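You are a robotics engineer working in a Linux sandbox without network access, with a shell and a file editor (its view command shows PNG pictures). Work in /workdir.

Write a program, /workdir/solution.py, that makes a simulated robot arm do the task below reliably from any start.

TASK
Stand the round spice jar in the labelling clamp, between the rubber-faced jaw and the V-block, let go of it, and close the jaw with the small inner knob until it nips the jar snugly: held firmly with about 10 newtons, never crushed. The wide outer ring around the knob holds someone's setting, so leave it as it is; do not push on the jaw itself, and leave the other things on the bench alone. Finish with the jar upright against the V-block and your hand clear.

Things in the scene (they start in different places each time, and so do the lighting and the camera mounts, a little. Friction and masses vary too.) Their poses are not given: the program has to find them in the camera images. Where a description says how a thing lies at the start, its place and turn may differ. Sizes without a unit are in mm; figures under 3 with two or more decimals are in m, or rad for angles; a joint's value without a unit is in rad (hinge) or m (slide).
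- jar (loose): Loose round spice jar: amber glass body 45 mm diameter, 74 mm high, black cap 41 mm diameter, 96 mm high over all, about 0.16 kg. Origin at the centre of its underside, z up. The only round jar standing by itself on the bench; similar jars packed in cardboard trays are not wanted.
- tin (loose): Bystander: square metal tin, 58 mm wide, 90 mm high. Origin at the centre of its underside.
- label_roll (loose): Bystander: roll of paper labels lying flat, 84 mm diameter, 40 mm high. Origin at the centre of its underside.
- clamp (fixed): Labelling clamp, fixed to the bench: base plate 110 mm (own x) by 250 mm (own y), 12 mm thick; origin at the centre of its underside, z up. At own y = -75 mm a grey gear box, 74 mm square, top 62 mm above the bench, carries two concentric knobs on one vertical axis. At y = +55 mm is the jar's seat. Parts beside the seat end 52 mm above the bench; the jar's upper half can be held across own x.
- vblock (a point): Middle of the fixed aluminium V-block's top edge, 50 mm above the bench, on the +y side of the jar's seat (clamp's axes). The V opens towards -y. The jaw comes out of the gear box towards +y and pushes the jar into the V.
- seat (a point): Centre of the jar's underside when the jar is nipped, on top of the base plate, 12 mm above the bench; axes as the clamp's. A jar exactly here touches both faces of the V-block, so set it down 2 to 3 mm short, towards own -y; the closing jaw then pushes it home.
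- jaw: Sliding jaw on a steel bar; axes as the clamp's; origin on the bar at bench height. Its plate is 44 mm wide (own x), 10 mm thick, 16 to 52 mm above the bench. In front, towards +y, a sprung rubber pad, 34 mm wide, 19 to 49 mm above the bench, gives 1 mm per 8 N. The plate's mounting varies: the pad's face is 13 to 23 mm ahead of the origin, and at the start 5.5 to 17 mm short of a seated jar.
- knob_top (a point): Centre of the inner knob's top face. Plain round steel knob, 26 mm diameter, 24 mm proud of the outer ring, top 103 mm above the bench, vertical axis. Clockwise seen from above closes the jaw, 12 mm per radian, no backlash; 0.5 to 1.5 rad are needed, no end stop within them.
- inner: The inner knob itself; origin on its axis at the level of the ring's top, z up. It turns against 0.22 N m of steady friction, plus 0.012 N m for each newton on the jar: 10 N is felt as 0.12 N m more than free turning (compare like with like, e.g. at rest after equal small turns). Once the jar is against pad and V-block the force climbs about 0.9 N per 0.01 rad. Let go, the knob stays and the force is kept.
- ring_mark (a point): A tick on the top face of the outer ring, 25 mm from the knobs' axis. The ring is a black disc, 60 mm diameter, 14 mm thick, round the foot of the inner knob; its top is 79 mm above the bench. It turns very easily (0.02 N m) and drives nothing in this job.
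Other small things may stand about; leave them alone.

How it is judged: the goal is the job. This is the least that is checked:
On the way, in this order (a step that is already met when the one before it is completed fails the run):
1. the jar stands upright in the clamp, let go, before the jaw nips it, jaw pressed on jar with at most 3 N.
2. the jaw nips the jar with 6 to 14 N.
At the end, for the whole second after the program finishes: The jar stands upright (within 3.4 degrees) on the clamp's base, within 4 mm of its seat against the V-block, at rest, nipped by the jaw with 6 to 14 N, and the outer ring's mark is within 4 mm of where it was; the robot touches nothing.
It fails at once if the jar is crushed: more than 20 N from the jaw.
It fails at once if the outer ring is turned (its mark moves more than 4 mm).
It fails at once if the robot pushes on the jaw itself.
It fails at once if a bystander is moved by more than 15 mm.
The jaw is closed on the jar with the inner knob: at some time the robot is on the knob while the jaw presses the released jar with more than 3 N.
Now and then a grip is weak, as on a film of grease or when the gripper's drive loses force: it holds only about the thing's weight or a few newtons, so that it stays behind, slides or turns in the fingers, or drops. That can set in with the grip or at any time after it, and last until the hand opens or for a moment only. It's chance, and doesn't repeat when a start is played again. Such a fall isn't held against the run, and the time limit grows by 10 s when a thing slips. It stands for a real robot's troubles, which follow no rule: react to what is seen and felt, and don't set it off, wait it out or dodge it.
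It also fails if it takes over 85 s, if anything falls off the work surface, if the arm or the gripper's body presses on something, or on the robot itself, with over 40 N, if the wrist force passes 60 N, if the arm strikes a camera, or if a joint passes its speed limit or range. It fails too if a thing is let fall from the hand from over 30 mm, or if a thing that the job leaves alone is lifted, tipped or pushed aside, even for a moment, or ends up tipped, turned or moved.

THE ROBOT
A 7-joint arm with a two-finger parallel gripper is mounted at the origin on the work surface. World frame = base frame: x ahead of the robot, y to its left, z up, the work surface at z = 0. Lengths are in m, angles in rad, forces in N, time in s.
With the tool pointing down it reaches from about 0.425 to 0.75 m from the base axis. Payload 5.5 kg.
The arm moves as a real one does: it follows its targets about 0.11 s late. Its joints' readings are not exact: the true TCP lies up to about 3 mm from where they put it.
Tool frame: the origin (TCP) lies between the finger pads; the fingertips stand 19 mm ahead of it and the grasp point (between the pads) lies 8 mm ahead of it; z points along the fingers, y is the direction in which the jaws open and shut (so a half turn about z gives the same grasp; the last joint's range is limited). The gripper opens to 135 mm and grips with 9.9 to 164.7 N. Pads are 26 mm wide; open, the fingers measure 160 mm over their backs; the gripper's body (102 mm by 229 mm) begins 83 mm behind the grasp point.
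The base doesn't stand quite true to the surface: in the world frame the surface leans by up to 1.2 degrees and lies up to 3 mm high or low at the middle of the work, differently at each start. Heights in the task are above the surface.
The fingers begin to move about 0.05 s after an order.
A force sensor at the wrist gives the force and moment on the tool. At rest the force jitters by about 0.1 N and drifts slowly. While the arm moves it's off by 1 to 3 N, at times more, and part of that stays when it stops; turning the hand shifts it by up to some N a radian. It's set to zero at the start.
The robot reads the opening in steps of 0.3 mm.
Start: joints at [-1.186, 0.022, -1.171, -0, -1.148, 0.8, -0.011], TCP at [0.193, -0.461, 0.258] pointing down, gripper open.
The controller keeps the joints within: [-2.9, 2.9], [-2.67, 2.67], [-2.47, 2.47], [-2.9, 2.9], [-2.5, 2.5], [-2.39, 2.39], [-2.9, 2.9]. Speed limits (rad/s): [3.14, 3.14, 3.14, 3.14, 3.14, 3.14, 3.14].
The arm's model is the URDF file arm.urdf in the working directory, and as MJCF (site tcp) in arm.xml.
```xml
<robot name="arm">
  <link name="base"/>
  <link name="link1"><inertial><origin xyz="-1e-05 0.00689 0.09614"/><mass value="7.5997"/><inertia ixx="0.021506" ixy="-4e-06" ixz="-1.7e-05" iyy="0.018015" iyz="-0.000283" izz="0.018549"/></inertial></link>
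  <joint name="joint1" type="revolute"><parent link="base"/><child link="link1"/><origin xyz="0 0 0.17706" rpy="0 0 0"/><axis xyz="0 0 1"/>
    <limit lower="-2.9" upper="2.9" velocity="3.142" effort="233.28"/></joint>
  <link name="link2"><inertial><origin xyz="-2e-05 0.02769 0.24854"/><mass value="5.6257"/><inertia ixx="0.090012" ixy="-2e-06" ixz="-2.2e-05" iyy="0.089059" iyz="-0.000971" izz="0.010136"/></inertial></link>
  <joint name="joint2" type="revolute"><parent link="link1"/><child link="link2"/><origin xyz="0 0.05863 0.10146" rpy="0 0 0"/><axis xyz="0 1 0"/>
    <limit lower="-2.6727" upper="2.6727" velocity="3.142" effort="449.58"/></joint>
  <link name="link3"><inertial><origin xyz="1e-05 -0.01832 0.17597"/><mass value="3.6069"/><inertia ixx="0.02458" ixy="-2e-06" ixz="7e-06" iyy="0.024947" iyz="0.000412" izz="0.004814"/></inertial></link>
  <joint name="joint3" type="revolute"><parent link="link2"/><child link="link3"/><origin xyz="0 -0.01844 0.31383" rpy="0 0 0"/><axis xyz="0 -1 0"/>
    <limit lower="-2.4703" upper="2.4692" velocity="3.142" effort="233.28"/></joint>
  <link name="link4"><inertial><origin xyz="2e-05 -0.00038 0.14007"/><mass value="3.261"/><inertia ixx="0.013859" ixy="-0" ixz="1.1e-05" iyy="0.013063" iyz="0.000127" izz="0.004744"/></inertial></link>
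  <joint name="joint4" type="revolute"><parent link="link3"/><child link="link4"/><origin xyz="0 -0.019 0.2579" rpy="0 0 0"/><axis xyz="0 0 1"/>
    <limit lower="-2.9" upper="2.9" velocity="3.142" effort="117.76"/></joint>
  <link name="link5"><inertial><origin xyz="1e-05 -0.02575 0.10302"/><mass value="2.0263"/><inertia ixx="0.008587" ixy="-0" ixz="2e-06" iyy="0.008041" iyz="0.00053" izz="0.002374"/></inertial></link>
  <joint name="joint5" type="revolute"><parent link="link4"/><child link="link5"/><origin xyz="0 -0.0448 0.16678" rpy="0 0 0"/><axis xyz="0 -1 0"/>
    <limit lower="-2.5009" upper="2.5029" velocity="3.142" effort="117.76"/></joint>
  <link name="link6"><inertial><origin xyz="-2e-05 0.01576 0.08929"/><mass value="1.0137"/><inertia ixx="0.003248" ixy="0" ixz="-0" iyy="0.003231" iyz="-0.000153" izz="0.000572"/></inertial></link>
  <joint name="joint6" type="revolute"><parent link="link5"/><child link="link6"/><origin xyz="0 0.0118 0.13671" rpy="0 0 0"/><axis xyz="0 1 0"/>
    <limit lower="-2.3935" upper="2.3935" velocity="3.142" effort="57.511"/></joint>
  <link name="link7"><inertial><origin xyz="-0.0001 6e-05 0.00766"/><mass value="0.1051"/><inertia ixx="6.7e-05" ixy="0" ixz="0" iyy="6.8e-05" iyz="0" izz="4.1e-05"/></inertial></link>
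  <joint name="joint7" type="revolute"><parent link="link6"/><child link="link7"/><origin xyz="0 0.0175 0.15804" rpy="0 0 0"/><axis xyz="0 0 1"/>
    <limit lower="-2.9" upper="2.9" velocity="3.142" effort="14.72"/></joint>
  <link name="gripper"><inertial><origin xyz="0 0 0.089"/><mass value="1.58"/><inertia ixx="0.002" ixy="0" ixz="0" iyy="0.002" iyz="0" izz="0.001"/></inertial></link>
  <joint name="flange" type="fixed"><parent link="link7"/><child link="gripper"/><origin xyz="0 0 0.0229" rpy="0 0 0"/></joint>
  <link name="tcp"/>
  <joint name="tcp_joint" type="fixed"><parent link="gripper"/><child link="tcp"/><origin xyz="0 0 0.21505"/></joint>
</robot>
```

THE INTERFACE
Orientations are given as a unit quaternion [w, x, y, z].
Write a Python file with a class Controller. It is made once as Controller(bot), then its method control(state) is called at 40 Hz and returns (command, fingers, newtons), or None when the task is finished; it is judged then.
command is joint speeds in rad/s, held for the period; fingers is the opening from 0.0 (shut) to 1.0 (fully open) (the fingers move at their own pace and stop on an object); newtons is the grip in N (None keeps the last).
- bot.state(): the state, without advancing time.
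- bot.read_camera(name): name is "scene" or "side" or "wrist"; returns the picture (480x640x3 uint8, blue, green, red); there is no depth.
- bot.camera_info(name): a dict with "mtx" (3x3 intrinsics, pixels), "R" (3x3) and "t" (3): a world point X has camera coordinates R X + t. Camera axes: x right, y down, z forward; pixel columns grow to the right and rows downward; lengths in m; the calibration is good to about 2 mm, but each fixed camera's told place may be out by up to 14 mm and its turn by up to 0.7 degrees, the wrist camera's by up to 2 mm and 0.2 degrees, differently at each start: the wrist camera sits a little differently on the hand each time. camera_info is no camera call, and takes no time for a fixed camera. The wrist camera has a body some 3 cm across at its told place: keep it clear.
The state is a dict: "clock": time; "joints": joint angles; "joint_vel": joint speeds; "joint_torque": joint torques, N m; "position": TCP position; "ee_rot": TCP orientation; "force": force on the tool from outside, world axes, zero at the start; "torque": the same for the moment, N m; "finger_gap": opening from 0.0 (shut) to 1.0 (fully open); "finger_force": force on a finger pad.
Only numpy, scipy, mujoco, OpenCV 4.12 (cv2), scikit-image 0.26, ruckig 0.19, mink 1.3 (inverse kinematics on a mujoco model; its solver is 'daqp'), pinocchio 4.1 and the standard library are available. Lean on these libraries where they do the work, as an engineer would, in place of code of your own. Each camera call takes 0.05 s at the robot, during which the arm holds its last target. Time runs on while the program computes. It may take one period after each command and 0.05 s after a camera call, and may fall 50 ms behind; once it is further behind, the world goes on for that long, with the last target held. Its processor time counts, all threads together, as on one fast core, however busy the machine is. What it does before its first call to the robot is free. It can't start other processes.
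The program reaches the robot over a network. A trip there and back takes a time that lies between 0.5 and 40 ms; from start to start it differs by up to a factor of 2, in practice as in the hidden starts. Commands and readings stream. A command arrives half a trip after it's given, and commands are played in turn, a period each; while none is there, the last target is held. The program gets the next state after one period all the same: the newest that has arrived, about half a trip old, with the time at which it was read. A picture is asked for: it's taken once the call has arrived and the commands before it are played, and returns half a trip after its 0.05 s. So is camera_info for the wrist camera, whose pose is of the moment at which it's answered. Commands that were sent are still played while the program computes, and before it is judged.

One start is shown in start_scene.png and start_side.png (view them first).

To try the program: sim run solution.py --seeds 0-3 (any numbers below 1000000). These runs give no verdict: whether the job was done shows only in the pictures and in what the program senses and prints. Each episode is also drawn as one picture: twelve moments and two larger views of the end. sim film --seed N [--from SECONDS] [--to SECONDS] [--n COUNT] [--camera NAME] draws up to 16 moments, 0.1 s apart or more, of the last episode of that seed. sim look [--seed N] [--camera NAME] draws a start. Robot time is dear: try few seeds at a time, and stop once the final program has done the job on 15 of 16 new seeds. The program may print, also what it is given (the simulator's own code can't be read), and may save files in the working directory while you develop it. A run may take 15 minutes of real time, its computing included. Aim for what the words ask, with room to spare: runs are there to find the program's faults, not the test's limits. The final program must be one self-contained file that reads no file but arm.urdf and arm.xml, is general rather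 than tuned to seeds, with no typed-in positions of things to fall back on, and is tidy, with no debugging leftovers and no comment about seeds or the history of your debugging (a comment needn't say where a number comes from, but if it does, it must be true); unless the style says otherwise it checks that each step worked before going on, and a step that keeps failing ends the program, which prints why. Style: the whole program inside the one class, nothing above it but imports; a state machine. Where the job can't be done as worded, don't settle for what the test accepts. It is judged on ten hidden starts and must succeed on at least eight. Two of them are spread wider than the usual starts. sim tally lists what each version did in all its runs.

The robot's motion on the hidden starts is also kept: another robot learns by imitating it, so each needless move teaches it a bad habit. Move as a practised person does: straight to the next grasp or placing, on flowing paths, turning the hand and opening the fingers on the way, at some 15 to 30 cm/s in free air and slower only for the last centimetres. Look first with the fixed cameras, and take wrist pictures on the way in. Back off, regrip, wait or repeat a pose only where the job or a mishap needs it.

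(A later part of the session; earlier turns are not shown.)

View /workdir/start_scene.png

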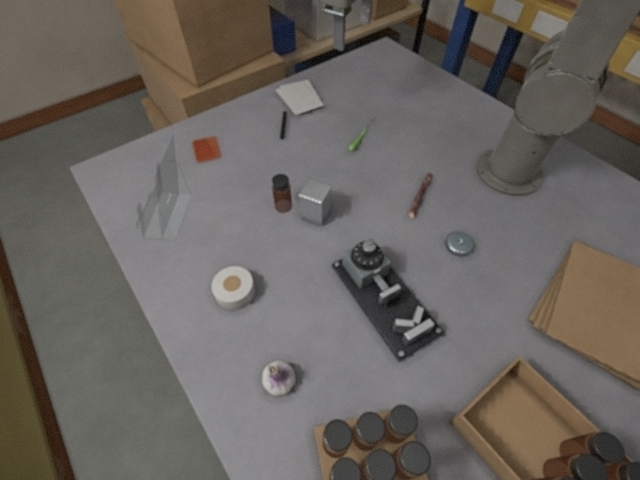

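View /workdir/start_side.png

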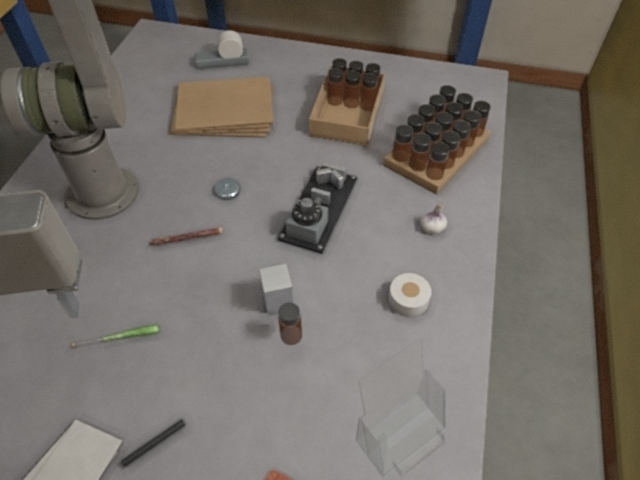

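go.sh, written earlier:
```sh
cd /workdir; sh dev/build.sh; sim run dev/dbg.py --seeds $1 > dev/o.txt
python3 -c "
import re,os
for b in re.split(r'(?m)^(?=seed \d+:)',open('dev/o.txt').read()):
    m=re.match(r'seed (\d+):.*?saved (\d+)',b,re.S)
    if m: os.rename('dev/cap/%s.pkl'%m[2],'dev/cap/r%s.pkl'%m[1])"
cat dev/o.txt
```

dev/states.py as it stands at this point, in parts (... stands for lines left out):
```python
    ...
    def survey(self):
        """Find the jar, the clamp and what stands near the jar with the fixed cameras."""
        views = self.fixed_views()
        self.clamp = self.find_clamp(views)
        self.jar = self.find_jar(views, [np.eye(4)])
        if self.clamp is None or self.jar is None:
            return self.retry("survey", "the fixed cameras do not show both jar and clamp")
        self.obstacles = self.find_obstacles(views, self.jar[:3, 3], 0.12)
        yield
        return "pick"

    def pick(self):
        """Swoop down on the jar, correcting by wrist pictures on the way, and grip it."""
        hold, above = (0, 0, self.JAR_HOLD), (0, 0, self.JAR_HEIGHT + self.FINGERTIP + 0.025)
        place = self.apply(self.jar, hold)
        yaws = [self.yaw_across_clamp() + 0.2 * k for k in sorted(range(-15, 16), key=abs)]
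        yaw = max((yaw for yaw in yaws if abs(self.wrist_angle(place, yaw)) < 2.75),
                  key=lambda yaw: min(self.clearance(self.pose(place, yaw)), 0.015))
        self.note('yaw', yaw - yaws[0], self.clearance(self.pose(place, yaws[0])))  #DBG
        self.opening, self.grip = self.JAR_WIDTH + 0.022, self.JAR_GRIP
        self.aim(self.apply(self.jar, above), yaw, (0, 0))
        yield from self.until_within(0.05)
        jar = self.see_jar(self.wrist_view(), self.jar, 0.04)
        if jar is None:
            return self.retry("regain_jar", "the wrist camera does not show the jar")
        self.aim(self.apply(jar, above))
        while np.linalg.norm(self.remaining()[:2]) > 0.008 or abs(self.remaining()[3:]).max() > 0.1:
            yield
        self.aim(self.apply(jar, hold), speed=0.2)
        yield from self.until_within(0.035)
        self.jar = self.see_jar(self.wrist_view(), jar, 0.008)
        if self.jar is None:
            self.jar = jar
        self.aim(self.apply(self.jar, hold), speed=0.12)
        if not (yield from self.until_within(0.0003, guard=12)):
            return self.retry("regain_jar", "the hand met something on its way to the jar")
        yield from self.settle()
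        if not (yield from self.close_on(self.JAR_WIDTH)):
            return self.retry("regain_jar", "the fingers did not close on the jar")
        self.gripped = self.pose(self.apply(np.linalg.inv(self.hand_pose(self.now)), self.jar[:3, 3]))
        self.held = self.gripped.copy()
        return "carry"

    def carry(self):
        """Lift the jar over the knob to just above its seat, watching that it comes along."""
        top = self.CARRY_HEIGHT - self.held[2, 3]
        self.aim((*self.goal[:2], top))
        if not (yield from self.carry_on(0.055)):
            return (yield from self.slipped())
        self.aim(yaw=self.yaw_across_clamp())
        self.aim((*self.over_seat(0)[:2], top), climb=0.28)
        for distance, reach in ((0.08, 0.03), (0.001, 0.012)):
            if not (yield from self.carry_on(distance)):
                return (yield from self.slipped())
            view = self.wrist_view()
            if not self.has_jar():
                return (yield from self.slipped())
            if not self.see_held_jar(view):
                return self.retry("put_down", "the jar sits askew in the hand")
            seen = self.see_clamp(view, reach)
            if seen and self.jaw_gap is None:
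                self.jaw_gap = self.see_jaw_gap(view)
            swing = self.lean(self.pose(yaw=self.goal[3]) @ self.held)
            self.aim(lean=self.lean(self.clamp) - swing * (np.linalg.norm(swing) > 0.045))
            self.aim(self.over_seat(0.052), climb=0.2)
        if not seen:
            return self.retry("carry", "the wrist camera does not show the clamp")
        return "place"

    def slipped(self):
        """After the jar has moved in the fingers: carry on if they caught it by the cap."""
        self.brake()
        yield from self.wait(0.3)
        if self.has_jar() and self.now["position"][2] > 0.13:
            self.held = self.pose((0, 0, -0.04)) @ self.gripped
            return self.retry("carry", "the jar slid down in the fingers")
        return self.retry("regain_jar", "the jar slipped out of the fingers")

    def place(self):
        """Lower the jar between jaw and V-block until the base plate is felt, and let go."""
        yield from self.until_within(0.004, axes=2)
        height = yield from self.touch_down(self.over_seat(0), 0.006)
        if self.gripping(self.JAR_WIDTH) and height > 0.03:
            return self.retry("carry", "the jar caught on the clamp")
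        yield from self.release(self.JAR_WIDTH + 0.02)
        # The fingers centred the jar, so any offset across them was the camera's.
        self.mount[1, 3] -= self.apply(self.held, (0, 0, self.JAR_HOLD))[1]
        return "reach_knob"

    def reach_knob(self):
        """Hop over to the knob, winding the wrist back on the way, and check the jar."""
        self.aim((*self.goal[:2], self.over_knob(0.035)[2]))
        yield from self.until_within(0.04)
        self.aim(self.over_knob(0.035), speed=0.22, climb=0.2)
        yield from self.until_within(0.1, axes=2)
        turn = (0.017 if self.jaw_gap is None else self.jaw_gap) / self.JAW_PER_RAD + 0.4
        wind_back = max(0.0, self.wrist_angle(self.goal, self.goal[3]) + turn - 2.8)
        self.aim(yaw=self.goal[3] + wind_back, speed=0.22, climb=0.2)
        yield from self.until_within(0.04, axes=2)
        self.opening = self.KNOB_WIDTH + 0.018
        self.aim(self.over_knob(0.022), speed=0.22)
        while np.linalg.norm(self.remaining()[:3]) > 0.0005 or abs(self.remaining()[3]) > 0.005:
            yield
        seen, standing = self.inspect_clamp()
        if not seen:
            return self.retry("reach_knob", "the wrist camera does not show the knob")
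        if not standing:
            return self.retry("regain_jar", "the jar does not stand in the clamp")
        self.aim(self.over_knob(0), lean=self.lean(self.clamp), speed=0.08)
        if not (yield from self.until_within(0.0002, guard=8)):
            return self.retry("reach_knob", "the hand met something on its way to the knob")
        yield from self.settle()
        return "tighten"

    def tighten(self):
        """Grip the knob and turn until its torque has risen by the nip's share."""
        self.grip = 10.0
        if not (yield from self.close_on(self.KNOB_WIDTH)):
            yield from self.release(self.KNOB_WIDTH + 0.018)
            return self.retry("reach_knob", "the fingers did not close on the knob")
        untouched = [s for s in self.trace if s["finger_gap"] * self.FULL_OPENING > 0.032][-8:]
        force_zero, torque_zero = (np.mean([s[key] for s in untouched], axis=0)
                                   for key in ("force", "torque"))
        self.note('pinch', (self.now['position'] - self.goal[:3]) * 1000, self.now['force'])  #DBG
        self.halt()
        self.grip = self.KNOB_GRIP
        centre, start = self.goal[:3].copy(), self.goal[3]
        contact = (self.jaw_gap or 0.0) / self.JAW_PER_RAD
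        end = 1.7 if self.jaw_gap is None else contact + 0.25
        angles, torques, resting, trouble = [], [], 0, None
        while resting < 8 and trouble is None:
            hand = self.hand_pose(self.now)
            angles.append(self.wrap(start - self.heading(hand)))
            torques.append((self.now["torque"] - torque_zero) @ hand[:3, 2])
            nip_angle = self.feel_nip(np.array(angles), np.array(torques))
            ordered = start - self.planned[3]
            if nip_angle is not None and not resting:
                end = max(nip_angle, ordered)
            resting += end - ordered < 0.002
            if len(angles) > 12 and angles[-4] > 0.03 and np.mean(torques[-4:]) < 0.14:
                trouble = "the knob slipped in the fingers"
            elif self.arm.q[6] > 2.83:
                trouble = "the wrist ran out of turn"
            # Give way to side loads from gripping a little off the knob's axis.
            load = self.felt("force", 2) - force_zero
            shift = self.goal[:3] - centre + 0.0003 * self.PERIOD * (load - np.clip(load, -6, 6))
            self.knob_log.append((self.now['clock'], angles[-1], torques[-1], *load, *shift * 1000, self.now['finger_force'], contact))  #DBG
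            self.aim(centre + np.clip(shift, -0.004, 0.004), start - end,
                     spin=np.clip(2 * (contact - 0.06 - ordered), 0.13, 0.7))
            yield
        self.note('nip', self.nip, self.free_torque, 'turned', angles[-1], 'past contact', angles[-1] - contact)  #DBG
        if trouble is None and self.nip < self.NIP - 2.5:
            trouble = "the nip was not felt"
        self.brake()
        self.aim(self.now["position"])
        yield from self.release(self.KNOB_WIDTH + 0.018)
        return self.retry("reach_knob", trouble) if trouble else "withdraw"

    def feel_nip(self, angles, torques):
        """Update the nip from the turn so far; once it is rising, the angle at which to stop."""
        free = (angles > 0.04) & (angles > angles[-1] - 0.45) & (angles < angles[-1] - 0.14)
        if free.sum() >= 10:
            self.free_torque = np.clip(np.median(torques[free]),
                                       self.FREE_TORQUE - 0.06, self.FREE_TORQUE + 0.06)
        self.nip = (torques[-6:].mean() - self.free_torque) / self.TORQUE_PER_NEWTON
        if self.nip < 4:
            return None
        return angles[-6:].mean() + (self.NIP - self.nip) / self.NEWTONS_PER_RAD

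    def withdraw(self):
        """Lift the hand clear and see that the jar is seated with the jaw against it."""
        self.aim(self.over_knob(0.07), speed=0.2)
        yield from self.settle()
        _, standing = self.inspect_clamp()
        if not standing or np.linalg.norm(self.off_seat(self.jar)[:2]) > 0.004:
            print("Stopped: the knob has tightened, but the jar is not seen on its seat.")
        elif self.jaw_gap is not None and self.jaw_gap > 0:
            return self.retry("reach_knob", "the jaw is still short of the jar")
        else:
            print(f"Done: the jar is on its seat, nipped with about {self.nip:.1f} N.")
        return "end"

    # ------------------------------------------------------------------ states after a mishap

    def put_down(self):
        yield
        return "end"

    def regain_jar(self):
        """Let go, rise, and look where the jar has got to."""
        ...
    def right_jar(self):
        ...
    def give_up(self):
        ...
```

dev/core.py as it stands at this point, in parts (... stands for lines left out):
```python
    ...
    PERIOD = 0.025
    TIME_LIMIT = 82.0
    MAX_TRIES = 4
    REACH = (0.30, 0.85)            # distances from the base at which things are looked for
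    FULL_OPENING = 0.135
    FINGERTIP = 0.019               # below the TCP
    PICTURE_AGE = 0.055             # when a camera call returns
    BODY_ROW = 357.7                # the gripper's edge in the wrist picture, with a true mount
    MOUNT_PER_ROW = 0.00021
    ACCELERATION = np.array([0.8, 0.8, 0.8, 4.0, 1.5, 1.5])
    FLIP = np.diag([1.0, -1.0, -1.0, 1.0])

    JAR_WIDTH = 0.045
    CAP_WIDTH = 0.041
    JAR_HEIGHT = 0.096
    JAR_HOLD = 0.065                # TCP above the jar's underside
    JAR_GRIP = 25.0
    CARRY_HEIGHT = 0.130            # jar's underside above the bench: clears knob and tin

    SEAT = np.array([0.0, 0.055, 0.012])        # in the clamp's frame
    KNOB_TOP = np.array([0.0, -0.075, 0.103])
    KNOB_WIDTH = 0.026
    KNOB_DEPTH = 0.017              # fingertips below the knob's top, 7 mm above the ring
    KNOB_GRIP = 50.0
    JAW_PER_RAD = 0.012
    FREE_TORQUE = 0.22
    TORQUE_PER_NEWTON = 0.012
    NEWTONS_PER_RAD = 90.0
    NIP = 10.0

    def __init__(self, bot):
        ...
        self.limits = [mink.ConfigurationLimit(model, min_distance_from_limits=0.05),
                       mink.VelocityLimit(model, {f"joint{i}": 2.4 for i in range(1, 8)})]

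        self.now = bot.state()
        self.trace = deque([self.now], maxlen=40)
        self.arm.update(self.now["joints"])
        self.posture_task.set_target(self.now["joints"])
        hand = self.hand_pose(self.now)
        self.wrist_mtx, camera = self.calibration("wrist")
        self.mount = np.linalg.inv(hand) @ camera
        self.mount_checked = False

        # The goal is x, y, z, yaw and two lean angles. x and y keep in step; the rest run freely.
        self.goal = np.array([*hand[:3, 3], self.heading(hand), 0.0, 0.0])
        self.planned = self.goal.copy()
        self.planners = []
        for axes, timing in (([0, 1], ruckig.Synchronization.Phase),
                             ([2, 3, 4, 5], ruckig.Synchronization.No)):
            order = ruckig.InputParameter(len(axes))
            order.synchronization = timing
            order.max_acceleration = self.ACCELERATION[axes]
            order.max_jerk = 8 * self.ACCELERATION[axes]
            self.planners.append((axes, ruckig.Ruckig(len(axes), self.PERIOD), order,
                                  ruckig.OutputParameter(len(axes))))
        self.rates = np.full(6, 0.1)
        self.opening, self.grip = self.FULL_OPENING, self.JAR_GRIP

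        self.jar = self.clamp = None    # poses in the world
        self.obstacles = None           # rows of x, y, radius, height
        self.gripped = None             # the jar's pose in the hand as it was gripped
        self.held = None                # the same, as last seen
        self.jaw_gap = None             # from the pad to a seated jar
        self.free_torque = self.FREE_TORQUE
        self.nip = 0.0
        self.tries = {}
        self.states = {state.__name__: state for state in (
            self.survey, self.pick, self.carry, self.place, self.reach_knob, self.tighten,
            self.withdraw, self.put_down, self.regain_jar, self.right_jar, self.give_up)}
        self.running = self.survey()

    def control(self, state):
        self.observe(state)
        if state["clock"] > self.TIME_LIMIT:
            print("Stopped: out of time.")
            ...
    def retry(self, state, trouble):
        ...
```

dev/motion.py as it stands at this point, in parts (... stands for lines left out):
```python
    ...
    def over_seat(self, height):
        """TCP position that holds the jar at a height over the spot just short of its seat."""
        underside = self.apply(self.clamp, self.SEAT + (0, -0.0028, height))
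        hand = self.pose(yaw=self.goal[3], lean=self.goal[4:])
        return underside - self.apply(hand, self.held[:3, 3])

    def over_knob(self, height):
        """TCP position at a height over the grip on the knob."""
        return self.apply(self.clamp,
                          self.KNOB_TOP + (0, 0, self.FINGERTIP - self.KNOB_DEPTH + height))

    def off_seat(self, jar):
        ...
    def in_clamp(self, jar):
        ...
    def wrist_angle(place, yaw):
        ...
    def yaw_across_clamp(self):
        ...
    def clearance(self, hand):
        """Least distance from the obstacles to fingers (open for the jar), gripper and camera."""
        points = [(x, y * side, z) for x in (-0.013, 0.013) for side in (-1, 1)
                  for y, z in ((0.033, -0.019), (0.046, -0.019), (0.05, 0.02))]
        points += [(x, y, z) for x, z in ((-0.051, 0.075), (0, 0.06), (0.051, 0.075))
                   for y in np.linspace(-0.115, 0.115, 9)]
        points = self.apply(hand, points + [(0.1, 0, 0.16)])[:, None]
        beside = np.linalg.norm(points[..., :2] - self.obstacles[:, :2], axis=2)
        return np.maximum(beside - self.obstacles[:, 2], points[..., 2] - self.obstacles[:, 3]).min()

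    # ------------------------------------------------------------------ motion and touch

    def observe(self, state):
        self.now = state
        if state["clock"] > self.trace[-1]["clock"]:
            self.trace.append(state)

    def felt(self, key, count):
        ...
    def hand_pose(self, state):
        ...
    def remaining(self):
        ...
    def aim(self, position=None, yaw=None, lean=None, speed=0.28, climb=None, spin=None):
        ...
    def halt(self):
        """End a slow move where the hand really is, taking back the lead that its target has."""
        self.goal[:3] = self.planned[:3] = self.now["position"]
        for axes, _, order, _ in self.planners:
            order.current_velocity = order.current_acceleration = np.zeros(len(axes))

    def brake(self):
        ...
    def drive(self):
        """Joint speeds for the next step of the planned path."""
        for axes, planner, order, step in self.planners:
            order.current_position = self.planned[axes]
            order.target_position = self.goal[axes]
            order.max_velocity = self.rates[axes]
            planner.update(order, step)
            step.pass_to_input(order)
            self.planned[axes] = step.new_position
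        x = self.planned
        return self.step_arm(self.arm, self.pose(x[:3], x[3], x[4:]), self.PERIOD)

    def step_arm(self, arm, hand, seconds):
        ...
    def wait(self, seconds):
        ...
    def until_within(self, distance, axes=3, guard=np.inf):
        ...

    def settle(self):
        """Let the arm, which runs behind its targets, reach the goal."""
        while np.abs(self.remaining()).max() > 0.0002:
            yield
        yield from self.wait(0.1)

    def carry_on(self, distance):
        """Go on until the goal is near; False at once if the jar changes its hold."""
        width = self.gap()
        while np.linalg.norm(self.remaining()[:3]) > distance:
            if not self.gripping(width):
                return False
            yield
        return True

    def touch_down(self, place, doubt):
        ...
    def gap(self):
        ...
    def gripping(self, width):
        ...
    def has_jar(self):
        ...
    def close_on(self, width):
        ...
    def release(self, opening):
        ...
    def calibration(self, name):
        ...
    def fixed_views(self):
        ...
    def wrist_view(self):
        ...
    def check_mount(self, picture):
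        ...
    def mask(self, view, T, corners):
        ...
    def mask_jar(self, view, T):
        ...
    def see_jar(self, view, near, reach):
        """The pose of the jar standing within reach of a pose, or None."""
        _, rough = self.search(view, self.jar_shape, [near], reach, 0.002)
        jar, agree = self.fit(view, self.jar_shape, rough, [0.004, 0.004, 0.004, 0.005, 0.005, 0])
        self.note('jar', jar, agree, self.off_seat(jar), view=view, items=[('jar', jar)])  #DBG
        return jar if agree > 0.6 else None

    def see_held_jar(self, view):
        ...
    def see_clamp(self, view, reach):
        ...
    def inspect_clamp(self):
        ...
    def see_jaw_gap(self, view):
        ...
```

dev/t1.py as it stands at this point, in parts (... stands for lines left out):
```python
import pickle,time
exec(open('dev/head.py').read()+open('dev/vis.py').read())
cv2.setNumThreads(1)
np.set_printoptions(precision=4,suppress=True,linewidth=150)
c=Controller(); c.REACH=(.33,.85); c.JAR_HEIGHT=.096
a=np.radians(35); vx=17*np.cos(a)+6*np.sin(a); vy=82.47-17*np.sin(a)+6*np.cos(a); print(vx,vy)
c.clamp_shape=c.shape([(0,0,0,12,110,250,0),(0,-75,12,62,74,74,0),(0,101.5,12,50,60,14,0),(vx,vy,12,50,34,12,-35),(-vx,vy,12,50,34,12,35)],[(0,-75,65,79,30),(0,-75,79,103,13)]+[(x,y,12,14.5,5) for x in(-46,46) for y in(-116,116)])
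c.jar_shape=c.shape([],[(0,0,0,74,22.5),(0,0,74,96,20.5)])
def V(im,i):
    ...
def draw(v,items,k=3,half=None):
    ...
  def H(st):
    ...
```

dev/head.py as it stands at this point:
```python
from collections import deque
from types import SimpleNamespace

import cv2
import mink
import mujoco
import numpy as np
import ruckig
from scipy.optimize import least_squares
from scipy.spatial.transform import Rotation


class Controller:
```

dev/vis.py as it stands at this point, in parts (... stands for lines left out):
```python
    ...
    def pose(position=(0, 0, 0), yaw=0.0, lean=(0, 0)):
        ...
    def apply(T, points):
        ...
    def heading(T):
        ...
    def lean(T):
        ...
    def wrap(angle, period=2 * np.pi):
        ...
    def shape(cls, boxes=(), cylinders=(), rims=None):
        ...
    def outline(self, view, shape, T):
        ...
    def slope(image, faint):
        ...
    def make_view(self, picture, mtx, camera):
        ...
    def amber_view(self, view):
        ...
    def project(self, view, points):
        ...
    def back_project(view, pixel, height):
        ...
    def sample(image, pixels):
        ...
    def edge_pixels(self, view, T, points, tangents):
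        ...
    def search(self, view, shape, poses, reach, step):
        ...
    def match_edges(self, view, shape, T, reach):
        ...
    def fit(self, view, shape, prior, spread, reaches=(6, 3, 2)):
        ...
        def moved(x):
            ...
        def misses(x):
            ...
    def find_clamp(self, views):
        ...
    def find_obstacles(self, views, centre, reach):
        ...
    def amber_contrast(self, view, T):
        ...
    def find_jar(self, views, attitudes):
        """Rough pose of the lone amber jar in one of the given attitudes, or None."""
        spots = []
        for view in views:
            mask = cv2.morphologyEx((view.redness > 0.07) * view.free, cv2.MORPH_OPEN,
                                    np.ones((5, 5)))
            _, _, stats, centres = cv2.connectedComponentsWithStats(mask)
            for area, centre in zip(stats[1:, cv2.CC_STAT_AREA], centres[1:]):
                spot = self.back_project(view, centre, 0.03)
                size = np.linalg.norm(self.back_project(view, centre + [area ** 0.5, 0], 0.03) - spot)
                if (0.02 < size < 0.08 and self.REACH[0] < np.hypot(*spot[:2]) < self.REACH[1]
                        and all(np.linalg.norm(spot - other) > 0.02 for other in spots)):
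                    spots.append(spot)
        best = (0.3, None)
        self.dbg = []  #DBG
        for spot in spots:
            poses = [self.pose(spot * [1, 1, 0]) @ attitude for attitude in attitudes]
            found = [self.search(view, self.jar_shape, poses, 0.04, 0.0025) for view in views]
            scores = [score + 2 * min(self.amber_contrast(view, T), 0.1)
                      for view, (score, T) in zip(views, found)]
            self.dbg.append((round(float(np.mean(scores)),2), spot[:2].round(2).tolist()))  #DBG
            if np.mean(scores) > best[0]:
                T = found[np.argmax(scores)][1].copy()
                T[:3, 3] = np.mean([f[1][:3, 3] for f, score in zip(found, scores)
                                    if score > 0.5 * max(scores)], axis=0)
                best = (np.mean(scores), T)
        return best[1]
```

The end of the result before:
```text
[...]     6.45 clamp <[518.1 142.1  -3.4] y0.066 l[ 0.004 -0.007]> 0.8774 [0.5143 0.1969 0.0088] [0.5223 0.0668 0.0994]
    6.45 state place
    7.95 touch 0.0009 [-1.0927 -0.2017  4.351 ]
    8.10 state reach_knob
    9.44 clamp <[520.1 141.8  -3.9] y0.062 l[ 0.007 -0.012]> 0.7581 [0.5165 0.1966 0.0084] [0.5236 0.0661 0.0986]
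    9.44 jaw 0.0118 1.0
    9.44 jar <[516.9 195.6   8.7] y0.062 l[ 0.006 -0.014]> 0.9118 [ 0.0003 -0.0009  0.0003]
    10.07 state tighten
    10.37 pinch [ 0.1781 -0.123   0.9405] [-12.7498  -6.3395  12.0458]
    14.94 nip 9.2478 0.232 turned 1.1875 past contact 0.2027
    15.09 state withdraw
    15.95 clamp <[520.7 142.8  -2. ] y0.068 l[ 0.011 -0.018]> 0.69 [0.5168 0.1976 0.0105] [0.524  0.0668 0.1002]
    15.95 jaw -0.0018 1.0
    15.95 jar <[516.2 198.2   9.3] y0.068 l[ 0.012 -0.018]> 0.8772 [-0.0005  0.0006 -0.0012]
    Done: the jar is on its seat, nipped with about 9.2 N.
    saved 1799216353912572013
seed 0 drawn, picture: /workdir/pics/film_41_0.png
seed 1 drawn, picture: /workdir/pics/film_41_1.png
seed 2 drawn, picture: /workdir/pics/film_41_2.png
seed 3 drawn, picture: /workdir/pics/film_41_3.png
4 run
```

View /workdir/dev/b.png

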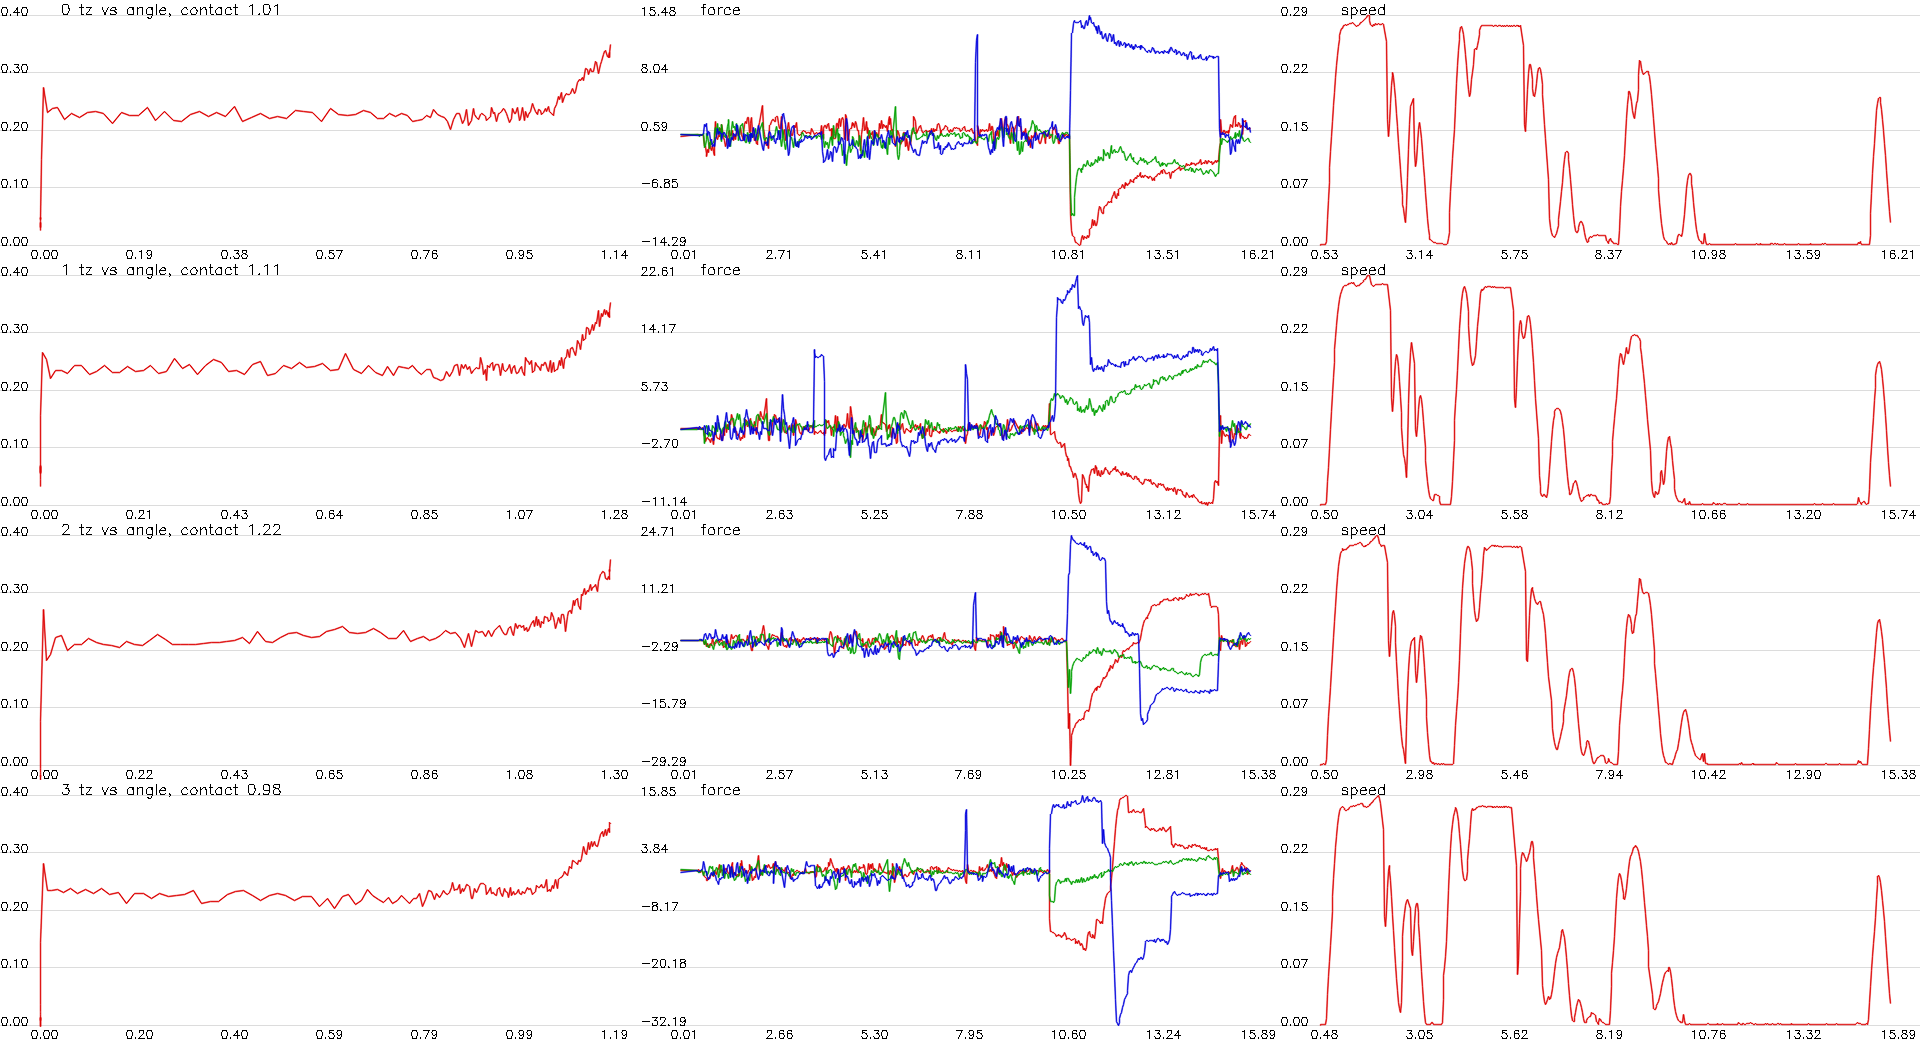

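```bash
cd /workdir; python3 - <<'E'
exec(open('dev/ed.py').read())
f='dev/states.py'
sub(f,"        views = self.fixed_views()\n","        views = self.first_views = self.fixed_views()\n")
sub(f,"        self.obstacles = self.find_obstacles(views, self.jar[:3, 3], 0.12)","        self.free_spot = self.jar[:3, 3]\n        self.obstacles = self.find_obstacles(views, self.jar[:3, 3], 0.12)")
sub(f,"until_within(0.05)\n","until_within(0.065)\n")
sub(f,"        while np.linalg.norm(self.remaining()[:2]) > 0.008 or abs(self.remaining()[3:]).max() > 0.1:\n            yield\n","        yield from self.until_lined_up(0.3)\n")
sub(f,"        self.gripped = self.pose(self.apply(np.linalg.inv(self.hand_pose(self.now)), self.jar[:3, 3]))\n","        hand = self.hand_pose(self.now)\n        self.rest_offset = np.clip(hand[:3, 3] - self.planned[:3], -0.001, 0.001)\n        self.gripped = self.pose((np.linalg.inv(hand) @ self.jar)[:3, 3])\n")
sub(f,'''        if not (yield from self.carry_on(0.055)):
            return (yield from self.slipped())
''','''        if not (yield from self.carry_on(0.055, least_force=0.6 * self.grip)):
            return (yield from self.slipped())
''')
between(f,"    def slipped","    def reach_knob",'''    def place(self):
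        """Lower the jar between jaw and V-block until the base plate is felt, and let go."""
        yield from self.until_lined_up(0.2)
        height = yield from self.touch_down(self.over_seat(0), 0.006)
        if self.has_jar() and height > 0.03:
            return self.retry("carry", "the jar caught on the clamp")
        yield from self.release(self.JAR_WIDTH + 0.02)
        # The fingers centred the jar, so any offset across them was the camera's.
        self.mount[1, 3] -= self.apply(self.held, (0, 0, -self.held[2, 3] - 0.008))[1]
        return "reach_knob"

''')
sub(f,'''    def withdraw''','''    def withdraw''')
sub(f,"centre + np.clip(shift, -0.004, 0.004)","centre + np.clip(shift, -self.GIVE, self.GIVE)")
sub(f,'''        self.aim(self.now["position"])
        yield from self.release(self.KNOB''','''        self.aim(self.now["position"] - self.rest_offset)
        yield from self.release(self.KNOB''')
sub(f,'''            nip_angle = self.feel_nip(np.array(angles), np.array(torques))
''','''            nip_angle = None if resting > 3 else self.feel_nip(np.array(angles), np.array(torques))
''')
sub(f,"resting < 8 and","resting < 7 and")
between(f,"    def put_down",None,'''    def slipped(self):
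        """Stop and feel what is left of the grip."""
        self.brake()
        yield from self.wait(0.3)
        if not self.has_jar():
            return self.retry("regain_jar", "the jar slipped out of the fingers")
        if self.now["finger_force"] < 0.6 * self.grip:
            return self.retry("put_down", "the grip on the jar is weak")
        self.held = self.pose((0, 0, -0.04)) @ self.gripped
        near = np.linalg.norm(self.goal[:2] - self.jar[:2, 3]) < np.linalg.norm(
            self.goal[:2] - self.over_seat(0)[:2])
        return self.retry("put_down" if near else "carry", "the jar slid down to its cap")

    def put_down(self):
        """Stand a badly held jar back where it was taken from."""
        place = self.jar[:3, 3] - self.apply(self.pose(yaw=self.goal[3]), self.held[:3, 3])
        far = np.linalg.norm(place[:2] - self.planned[:2]) > 0.015
        self.aim((*place[:2], place[2] + self.CARRY_HEIGHT if far else self.goal[2]), lean=(0, 0))
        if far:
            self.goal[:2] = self.planned[:2]
            yield from self.until_within(0.02)
            self.aim((*place[:2], self.goal[2]))
        yield from self.until_lined_up(0.2)
        yield from self.touch_down(place, 0.015)
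        return "regain_jar"

    def regain_jar(self):
        """Let go, rise, and look where the jar has got to."""
        self.brake()
        yield from self.release(self.JAR_WIDTH + 0.022)
        self.aim((*self.goal[:2], max(self.goal[2], 0.155)))
        yield from self.until_within(0.002)
        view = self.wrist_view()
        last = self.pose((*self.jar[:2, 3], 0))
        for likely in (last, self.clamp @ self.pose(self.SEAT)):
            jar = self.see_jar(view, likely, 0.03)
            if jar is not None:
                break
        else:
            self.aim((*self.goal[:2], 0.26), lean=(0, 0))
            yield from self.settle()
            lying = self.pose((-0.037, 0, self.JAR_WIDTH / 2), lean=(0, np.pi / 2))
            attitudes = [self.pose(yaw=yaw) @ lying for yaw in np.radians(range(0, 360, 20))]
            views = [self.wrist_view(), *self.fixed_views()]
            jar = self.find_jar(views, [np.eye(4), *attitudes])
            for v in views: self.note('lost', jar, sorted(self.dbg)[-2:], view=v, items=[('jar', jar)])  #DBG
            if jar is None:
                return self.retry("regain_jar", "the jar is not seen standing or lying on the bench")
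            self.obstacles = self.find_obstacles(self.first_views, jar[:3, 3], 0.28)
            yield
        self.jar = jar
        if jar[2, 2] < 0.9:
            return "right_jar"
        return "reach_knob" if self.jaw_gap is not None and self.in_clamp(jar) else "pick"

    def right_jar(self):
        """Take a fallen jar with the hand leant towards its cap, and stand it on the bench."""
        for reach in (0.04, 0.015):
            plan = self.plan_righting()
            if plan is None:
                print("Giving up: the jar lies where the hand cannot take it safely.")
                return "give_up"
            take, stand = plan
            self.aim(self.backed_off(take, 0.12 if reach > 0.02 else 0.06), take[3], take[4:])
            yield from self.settle()
            jar = self.see_lying_jar(self.wrist_view(), reach)
            if jar is None:
                return self.retry("regain_jar", "the fallen jar is not where it was")
            self.jar = jar
        take, stand = self.plan_righting() or plan
        self.grip = 2 * self.JAR_GRIP
        self.aim(take[:3], take[3], take[4:], speed=0.1)
        reached = yield from self.until_within(0.0003, guard=10)
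        yield from self.settle()
        if not (reached and (yield from self.close_on(self.JAR_WIDTH))):
            return self.retry("regain_jar", "the fingers missed the fallen jar")
        self.aim((*take[:2], 0.18))
        yield from self.until_within(0.05)
        self.aim((*stand[:2], 0.18), stand[3], stand[4:], climb=0.2)
        yield from self.until_lined_up(0.2)
        yield from self.touch_down(stand[:3], 0.012)
        stood = self.has_jar()
        yield from self.release(self.JAR_WIDTH + 0.022)
        self.aim(self.backed_off(stand, 0.05) + (0, 0, 0.07))
        yield from self.until_within(0.02)
        if not stood:
            return self.retry("regain_jar", "the fallen jar slipped out of the fingers")
        self.jar = self.pose(self.backed_off(stand, -self.LYING_HOLD[1]) - (0, 0, self.LYING_HOLD[0]))
        self.aim(self.apply(self.jar, (0, 0, 0.16)), lean=(0, 0))
        yield from self.until_lined_up(0.3)
        return "pick"

    def give_up(self):
        """Stop, lifting the hand clear unless it holds the jar."""
        self.brake()
        if not self.has_jar():
            yield from self.release(max(self.opening, self.gap()))
            self.aim((*self.goal[:2], max(self.goal[2], 0.16)))
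        yield from self.settle()
        return "end"

''')
sub(f,"return (yield from self.slipped())",'return "slipped"')
f='dev/core.py'
sub(f,"self.withdraw, self.put_down, self.regain_jar, self.right_jar, self.give_up)}","self.withdraw, self.slipped, self.put_down, self.regain_jar, self.right_jar,\n            self.give_up)}")
sub(f,"    JAW_PER_RAD","    GIVE = np.array([0.003, 0.003, 0.001])      # how far the hand may yield on the knob\n    JAW_PER_RAD")
sub(f,"    JAR_GRIP =","    LYING_HOLD = (0.056, 0.009)     # a fallen jar: grip along its axis, TCP behind that point\n    JAR_GRIP =")
sub(f,"        self.obstacles = None","        self.first_views = None         # the fixed cameras' pictures before the arm moved\n        self.free_spot = None           # where the jar stood at first\n        self.obstacles = None")
sub(f,"        self.rates = np.full(6, 0.1)\n","        self.rates = np.full(6, 0.1)\n        self.rest_offset = np.zeros(3)  # from the hand's target to where it comes to rest\n")
f='dev/motion.py'
sub(f,"-0.0028, height","-0.003, height")
sub(f,'''        return self.apply(self.clamp,
                          self.KNOB_TOP + (0, 0, self.FINGERTIP - self.KNOB_DEPTH + height))''','''        place = self.KNOB_TOP + (0, 0, self.FINGERTIP - self.KNOB_DEPTH + height)
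        return self.apply(self.clamp, place) - self.rest_offset''')
sub(f,'self.planned[:3] = self.now["position"]','self.planned[:3] = self.now["position"] - self.rest_offset')
between(f,"    def carry_on","    def gap(",'''    def until_lined_up(self, seconds):
        """Go on until the hand is nearly turned and that long from being over its goal."""
        step = self.planners[0][3]
        yield
        while step.trajectory.duration - step.time > seconds or abs(self.remaining()[3:]).max() > 0.1:
            yield

    def carry_on(self, distance, least_force=0.0):
        """Go on until the goal is near; False at once if the hold on the jar changes."""
        width = self.gap()
        while np.linalg.norm(self.remaining()[:3]) > distance:
            yield
            if not self.gripping(width) or self.now["finger_force"] < least_force:
                return False
        return True

    def touch_down(self, place, doubt):
        """Lower the jar until it is felt to stand, which is due within doubt of the TCP place.

        Returns how far above that place the hand stopped.
        """
        unloaded = self.felt("force", 20)[2]
        for depth, speed, push in ((-doubt / 6, 0.12, 6.0), (doubt, 1.7 * doubt, 3.5)):
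            self.aim(place - (0, 0, depth), speed=0.1, climb=speed)
            while abs(self.remaining()[2]) > 0.0003:
                if self.felt("force", 2)[2] - unloaded > push or not self.has_jar():
                    self.halt()
                    self.note('touch', self.now["position"][2] - place[2], self.felt('force', 2))  #DBG
                    return self.now["position"][2] - place[2]
                yield
        self.note('no touch')  #DBG
        return -doubt

''')
sub(f,"    # ------------------------------------------------------------------ motion and touch",'''    def goal_pose(self, goal):
        return self.pose(goal[:3], goal[3], goal[4:])

    def backed_off(self, goal, distance):
        return self.apply(self.goal_pose(goal), (0, 0, distance))

    def can_follow(self, goals):
        """Whether the arm can go through the goals in turn, well inside its joints' ranges."""
        arm = mink.Configuration(self.arm.model, self.arm.q)
        for first, last in zip([self.planned, *goals], goals):
            for goal in [*np.linspace(first, last, 12), last, last]:
                self.step_arm(arm, self.goal_pose(goal), 0.2)
            margin = arm.model.jnt_range[:, 1] - np.abs(arm.q)
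            if np.linalg.norm(self.tcp_task.compute_error(arm)) > 0.001 or margin.min() < 0.15:
                return False
        return True

    def plan_righting(self):
        """Goals at which to take the fallen jar and to stand it up, or None if there is no room."""
        def goal(point, yaw, bearing, tilt):
            result = np.array([*point, yaw, -tilt * np.sin(bearing), tilt * np.cos(bearing)])
            result[:3] = self.backed_off(result, self.LYING_HOLD[1])
            return result

        def roomy(goal):
            return all(self.clearance(self.goal_pose(goal) @ self.pose((0, 0, back))) > 0.008
                       for back in (0, 0.04, 0.08))

        axis = self.jar[:3, 2]
        bearing, fall = np.arctan2(axis[1], axis[0]), np.arccos(axis[2])
        point = self.apply(self.jar, (0, 0, self.LYING_HOLD[0]))
        height = np.clip(point[2] - self.JAR_WIDTH / 2, -0.008, 0.008) + self.LYING_HOLD[0]
        yaws = sorted(bearing + np.pi * np.arange(-1, 4), key=lambda yaw: abs(yaw - self.goal[3]))
        for tilt, yaw in product(np.radians([45, 35, 55, 25, 15]), yaws[:3]):
            take = goal(point, yaw, bearing, tilt)
            if roomy(take) and self.can_follow([take]):
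                for spot, turn in product((point, self.free_spot), sorted(range(-6, 7), key=abs)):
                    stand = goal((*spot[:2], height), yaw + turn / 2, bearing + turn / 2, tilt - fall)
                    if roomy(stand) and self.can_follow([take, stand]):
                        return take, stand
        return None

    # ------------------------------------------------------------------ motion and touch''')
sub(f,'''        x = self.planned
        return self.step_arm(self.arm, self.pose(x[:3], x[3], x[4:]), self.PERIOD)''','''        return self.step_arm(self.arm, self.goal_pose(self.planned), self.PERIOD)''')
sub(f,"        return np.maximum(beside - self.obstacles[:, 2], points[..., 2] - self.obstacles[:, 3]).min()","        gaps = np.maximum(beside - self.obstacles[:, 2], points[..., 2] - self.obstacles[:, 3])\n        return min(gaps.min(), points[-1, 0, 2] - 0.03)")
sub(f,"        return jar if agree > 0.6 else None\n",'''        return jar if agree > 0.6 and self.looks_amber(view, jar) else None

    def looks_amber(self, view, jar):
        """Whether the glass, so far as the cap does not hide it, has its colour."""
        eye = self.apply(np.linalg.inv(jar), view.eye)
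        if np.hypot(*eye[:2]) < 0.04:
            return True
        nearest = 0.022 * eye[:2] / np.hypot(*eye[:2])
        wall = self.apply(jar, [(*nearest, z) for z in (0.045, 0.055, 0.065)])
        self.note('amber', self.sample(view.redness, self.project(view, wall)).mean().item())  #DBG
        return self.sample(view.redness, self.project(view, wall)).mean() > 0.05

    def see_lying_jar(self, view, reach):
        """The pose of the fallen jar, which is known to within reach, or None."""
        middle = self.pose(self.apply(self.jar, (0, 0, self.JAR_HEIGHT / 2)))
        turns = [middle @ self.pose(yaw=yaw) @ np.linalg.inv(middle) @ self.jar
                 for yaw in np.linspace(-8, 8, 9) * reach]
        _, rough = self.search(view, self.jar_shape, turns, reach, 0.002)
        jar, agree = self.fit(view, self.jar_shape, rough, [0.004, 0.004, 0.004, 0.04, 0.01, 0])
        self.note('lying', jar, agree, view=view, items=[('jar', jar)])  #DBG
        return jar if agree > 0.55 else None
''')
sub('dev/head.py',"from types","from itertools import product\nfrom types")
f='dev/vis.py'
between(f,"        best = (0.3, None)",None,'''        best = (0.45, None)
        self.dbg = []  #DBG
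        for spot in spots:
            poses = [self.pose(spot * [1, 1, 0]) @ attitude for attitude in attitudes]
            (first, T), (second, U) = sorted((self.judge_jar(view, poses) for view in views),
                                             key=lambda result: -result[0])[:2]
            self.dbg.append((round(float(first + second) / 2, 2), spot[:2].round(2).tolist()))  #DBG
            if (first + second) / 2 > best[0]:
                if second > first / 2 and T[:3, 2] @ U[:3, 2] > 0.9:
                    T[:3, 3] = (T[:3, 3] + U[:3, 3]) / 2
                best = ((first + second) / 2, T)
        return best[1]

    def judge_jar(self, view, poses):
        """Best (score, pose) of the jar near any of the poses, by outline and colour together."""
        found = [self.search(view, self.jar_shape, [T], 0.04, 0.0025) for T in poses]
        return max(((score + 2 * min(self.amber_contrast(view, T), 0.1), T) for score, T in found),
                   key=lambda result: result[0])
''')
E
cat > dev/inject.py <<'E'

class Controller(Controller):
    """Test harness: lets go of the jar for a moment, part-way through the first carry."""
    t0=None
    def control(s, st):
        r=super().control(st)
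        if s.t0 is None and s.running.__name__=='carry':
            import os
            lo,hi,s.dur=map(float,open('/workdir/dev/when').read().split())
            s.t0=st['clock']+lo+(hi-lo)*(s.jar[0,3]*977%1); print('inject at',s.t0)
        if r and s.t0 and 0<st['clock']-s.t0<s.dur: r=(r[0],.046/.135,r[2])
        return r
E
echo 0.8 1.5 0.3 > dev/when; EXTRA=dev/inject.py sh dev/go.sh 4-5 | grep -v amber
```

```text
seed 4: ran (36.13 s, 3.92 s of it while the program computed)
  peaks (forces smoothed over 0.04 s; joint_speed as a share of its limit): {'wrist_N': 55.03, 'joint_speed': 0.75}
  printed:
    0.56 state pick
    0.56 yaw 0.0 0.195
    1.92 mount row 349.5871
    1.92 jar <[ 526.7 -332.8    2.5] y0.000 l[-0.004  0.003]> 0.9554 [ 0.156  -0.4566 -0.0095]
    2.67 jar <[ 526.4 -332.7    1.5] y-0.000 l[-0.003  0.009]> 0.9455 [ 0.1557 -0.4567 -0.0105]
    3.40 state carry
    inject at 4.38466721871572
    4.83 state slipped
    5.1 s: the jar slipped out of the fingers; trying again.
    5.12 state regain_jar
    5.43 jar <[ 496.4 -362.7    0. ] y0.000 l[-0.  0.]> 0.0 [ 0.1377 -0.4952 -0.012 ]
    5.43 jar <[535.1 119.4  10.8] y-0.349 l[ 0.001 -0.   ]> 0.7353 [ 0.0092 -0.0289 -0.0012]
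    6.25 lost <[ 524.2 -305.5   22.5] y-1.396 l[1.547 0.273]> [(0.46, [0.83, -0.07]), (0.7, [0.53, -0.35])]
    6.25 lost <[ 524.2 -305.5   22.5] y-1.396 l[1.547 0.273]> [(0.46, [0.83, -0.07]), (0.7, [0.53, -0.35])]
    6.25 lost <[ 524.2 -305.5   22.5] y-1.396 l[1.547 0.273]> [(0.46, [0.83, -0.07]), (0.7, [0.53, -0.35])]
    9.82 state right_jar
    11.91 lying <[ 535.3 -301.8   23.4] y-1.431 l[1.556 0.218]> 0.9744
    12.64 lying <[ 535.  -301.8   24.1] y-1.434 l[1.558 0.215]> 0.9767
    18.62 touch -0.0055 [-0.189   0.1398  2.7523]
    20.67 state pick
    20.67 yaw 0.0 0.0515
    20.73 jar <[ 545.  -353.6   -0.3] y0.000 l[-0.004  0.007]> 0.9018 [ 0.1803 -0.47   -0.0123]
    21.77 jar <[ 544.  -352.4    0.1] y-0.000 l[-0.003  0.01 ]> 0.9545 [ 0.179  -0.4692 -0.0119]
    22.47 state carry
    24.81 held <[ -0.1   1.  -65.5] y-0.000 l[ 0.008 -0.008]> 1.0 0.0
    24.81 clamp <[529.2 109.8   2.1] y-0.381 l[0.001 0.003]> 0.875 [0.5497 0.1609 0.0141] [0.5017 0.0401 0.1051]
    24.81 jaw 0.0105 1.0
    25.50 held <[ -0.1   0.8 -65.4] y-0.000 l[ 0.007 -0.007]> 0.9714 0.0
    25.50 clamp <[527.9 108.8  -0.9] y-0.381 l[-0.001  0.007]> 0.8868 [0.5485 0.1598 0.0109] [0.5007 0.0392 0.1023]
    25.50 state place
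    26.73 touch -0.0007 [-1.0266  0.3368  6.5853]
    26.88 state reach_knob
    28.33 clamp <[529.5 107.3  -1.4] y-0.386 l[0.002 0.014]> 0.7986 [0.5503 0.1582 0.0104] [0.5027 0.0376 0.1019]
    28.33 jaw 0.0094 1.0
    28.33 jar <[550.7 158.8  12.8] y-0.386 l[0.001 0.012]> 0.8545 [0.     0.0007 0.0024]
    28.88 state tighten
    29.21 pinch [ 0.7616 -0.9137  0.8949] [-1.3392 -4.6611  2.1159]
    33.78 nip 8.2802 0.2346 turned 1.0247 past contact 0.2438
    33.93 state withdraw
    34.74 clamp <[528.6 108.4  -1.5] y-0.383 l[0.004 0.009]> 0.7632 [0.5493 0.1593 0.0105] [0.5014 0.0384 0.1015]
    34.74 jaw -0.0026 1.0
    34.74 jar <[549.7 160.9  10.7] y-0.383 l[0.003 0.011]> 0.8378 [-0.0002  0.0016  0.0001]
    Done: the jar is on its seat, nipped with about 8.3 N.
    saved 1799216719070159509
seed 5: ran (33.24 s, 2.91 s of it while the program computed)
  peaks (forces smoothed over 0.04 s; joint_speed as a share of its limit): {'wrist_N': 19.72, 'joint_speed': 0.61}
  printed:
    0.50 state pick
    0.50 yaw 0.0 0.0332
    2.24 mount row 347.478
    2.24 jar <[ 499.9 -106.    -3.5] y0.000 l[ 0.012 -0.005]> 0.9636 [-0.1072 -0.1955 -0.0155]
    2.95 jar <[ 497.6 -106.2   -1.7] y0.000 l[ 0.014 -0.   ]> 0.9369 [-0.1095 -0.1961 -0.0137]
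    3.62 state carry
    inject at 4.5538604849847895
    4.93 held <[  0.8   1.2 -65.2] y0.000 l[-0.001  0.03 ]> 0.075 0.0
    4.93 held <[  0.5   0.8 -73.1] y0.000 l[-0.001  0.008]> 0.0909 0.008
    4.93 held <[  0.4   0.2 -79.1] y-0.000 l[ 0.    -0.011]> 0.087 0.016
    4.93 held <[  0.4  -0.4 -85.7] y-0.000 l[ 0.001 -0.006]> 0.102 0.024
    4.93 held <[  0.5  -1.4 -97.6] y0.000 l[ 0.002 -0.002]> 0.0517 0.032
    4.93 held <[   0.4   -1.  -104.7] y-0.000 l[ 0. -0.]> 0.0667 0.04
    4.93 held <[   0.5   -1.6 -114.3] y-0.000 l[-0.001  0.001]> 0.1587 0.048
    4.9 s: the jar sits askew in the hand; trying again.
    4.93 state put_down
    6.11 touch 0.131 [ 0.7425 -0.6977 -0.6088]
    6.11 state regain_jar
    6.38 jar <[ 480.3 -132.7   -0.6] y0.000 l[-0. -0.]> 0.1031 [-0.1214 -0.2255 -0.0126]
    6.38 jar <[612.2  62.6  13.6] y-0.192 l[-0.001  0.002]> 0.6 [-0.0292 -0.0086  0.0016]
    7.21 lost <[512.5  -9.2  22.5] y2.443 l[-1.01  -1.203]> [(0.47, [0.8, -0.11]), (0.64, [0.49, 0.02])]
    7.21 lost <[512.5  -9.2  22.5] y2.443 l[-1.01  -1.203]> [(0.47, [0.8, -0.11]), (0.64, [0.49, 0.02])]
    7.21 lost <[512.5  -9.2  22.5] y2.443 l[-1.01  -1.203]> [(0.47, [0.8, -0.11]), (0.64, [0.49, 0.02])]
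    9.79 state right_jar
    11.40 lying <[520.5  -6.5  18.1] y2.559 l[-0.862 -1.308]> 0.886
    12.33 lying <[520.1  -5.5  18.4] y2.556 l[-0.862 -1.3  ]> 0.8783
    17.36 touch 0.0028 [ 0.1012 -2.4576  6.0151]
    19.41 state pick
    19.41 yaw 0.0 0.0335
    19.48 jar <[470.5  24.4  -1.2] y0.000 l[0.009 0.002]> 0.9273 [-0.161  -0.0732 -0.0132]
    20.38 jar <[470.3  24.7   0.6] y-0.000 l[0.013 0.003]> 0.9545 [-0.1612 -0.0729 -0.0114]
    21.03 state carry
    22.22 held <[  1.1   0.1 -65.2] y0.000 l[ 0.004 -0.022]> 1.0 0.0
    22.22 clamp <[632.6  13.   -1.1] y-0.206 l[0.004 0.005]> 0.7919 [0.6439 0.0668 0.011 ] [ 0.6178 -0.0608  0.1017]
    22.22 jaw 0.0154 1.0
    22.91 held <[  1.3   0.2 -65.3] y0.000 l[ 0.005 -0.022]> 1.0 0.0
    22.91 clamp <[633.6  13.5  -0.8] y-0.203 l[0.008 0.004]> 0.8396 [0.6447 0.0673 0.0116] [ 0.6189 -0.0607  0.1017]
    22.91 state place
    23.81 touch 0.002 [-0.1453 -0.1193  3.8404]
    23.96 state reach_knob
    25.45 clamp <[635.1  13.5  -0.5] y-0.202 l[0.016 0.002]> 0.7417 [0.6461 0.0672 0.0123] [ 0.6202 -0.0616  0.1013]
    25.45 jaw 0.0147 1.0
    25.45 jar <[646.7  65.4  10.4] y-0.202 l[0.017 0.001]> 0.8727 [ 0.001  -0.0017 -0.0019]
    26.00 state tighten
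    26.32 pinch [0.8372 0.0541 1.3448] [-2.5007  0.6862  8.3022]
    30.85 nip 9.4189 0.2342 turned 1.376 past contact 0.1515
    31.00 state withdraw
    31.83 clamp <[635.6  14.3  -0.4] y-0.200 l[ 0.023 -0.002]> 0.7593 [0.6465 0.0679 0.0129] [ 0.6205 -0.0616  0.1009]
    31.83 jaw -0.0017 1.0
    31.83 jar <[646.3  68.7  10.9] y-0.200 l[ 0.023 -0.005]> 0.8596 [-0.0004  0.0008 -0.0021]
    Done: the jar is on its seat, nipped with about 9.4 N.
    saved 1799216715447602901
seed 4 drawn, picture: /workdir/pics/film_43_4.png
seed 5 drawn, picture: /workdir/pics/film_43_5.png
2 run
```

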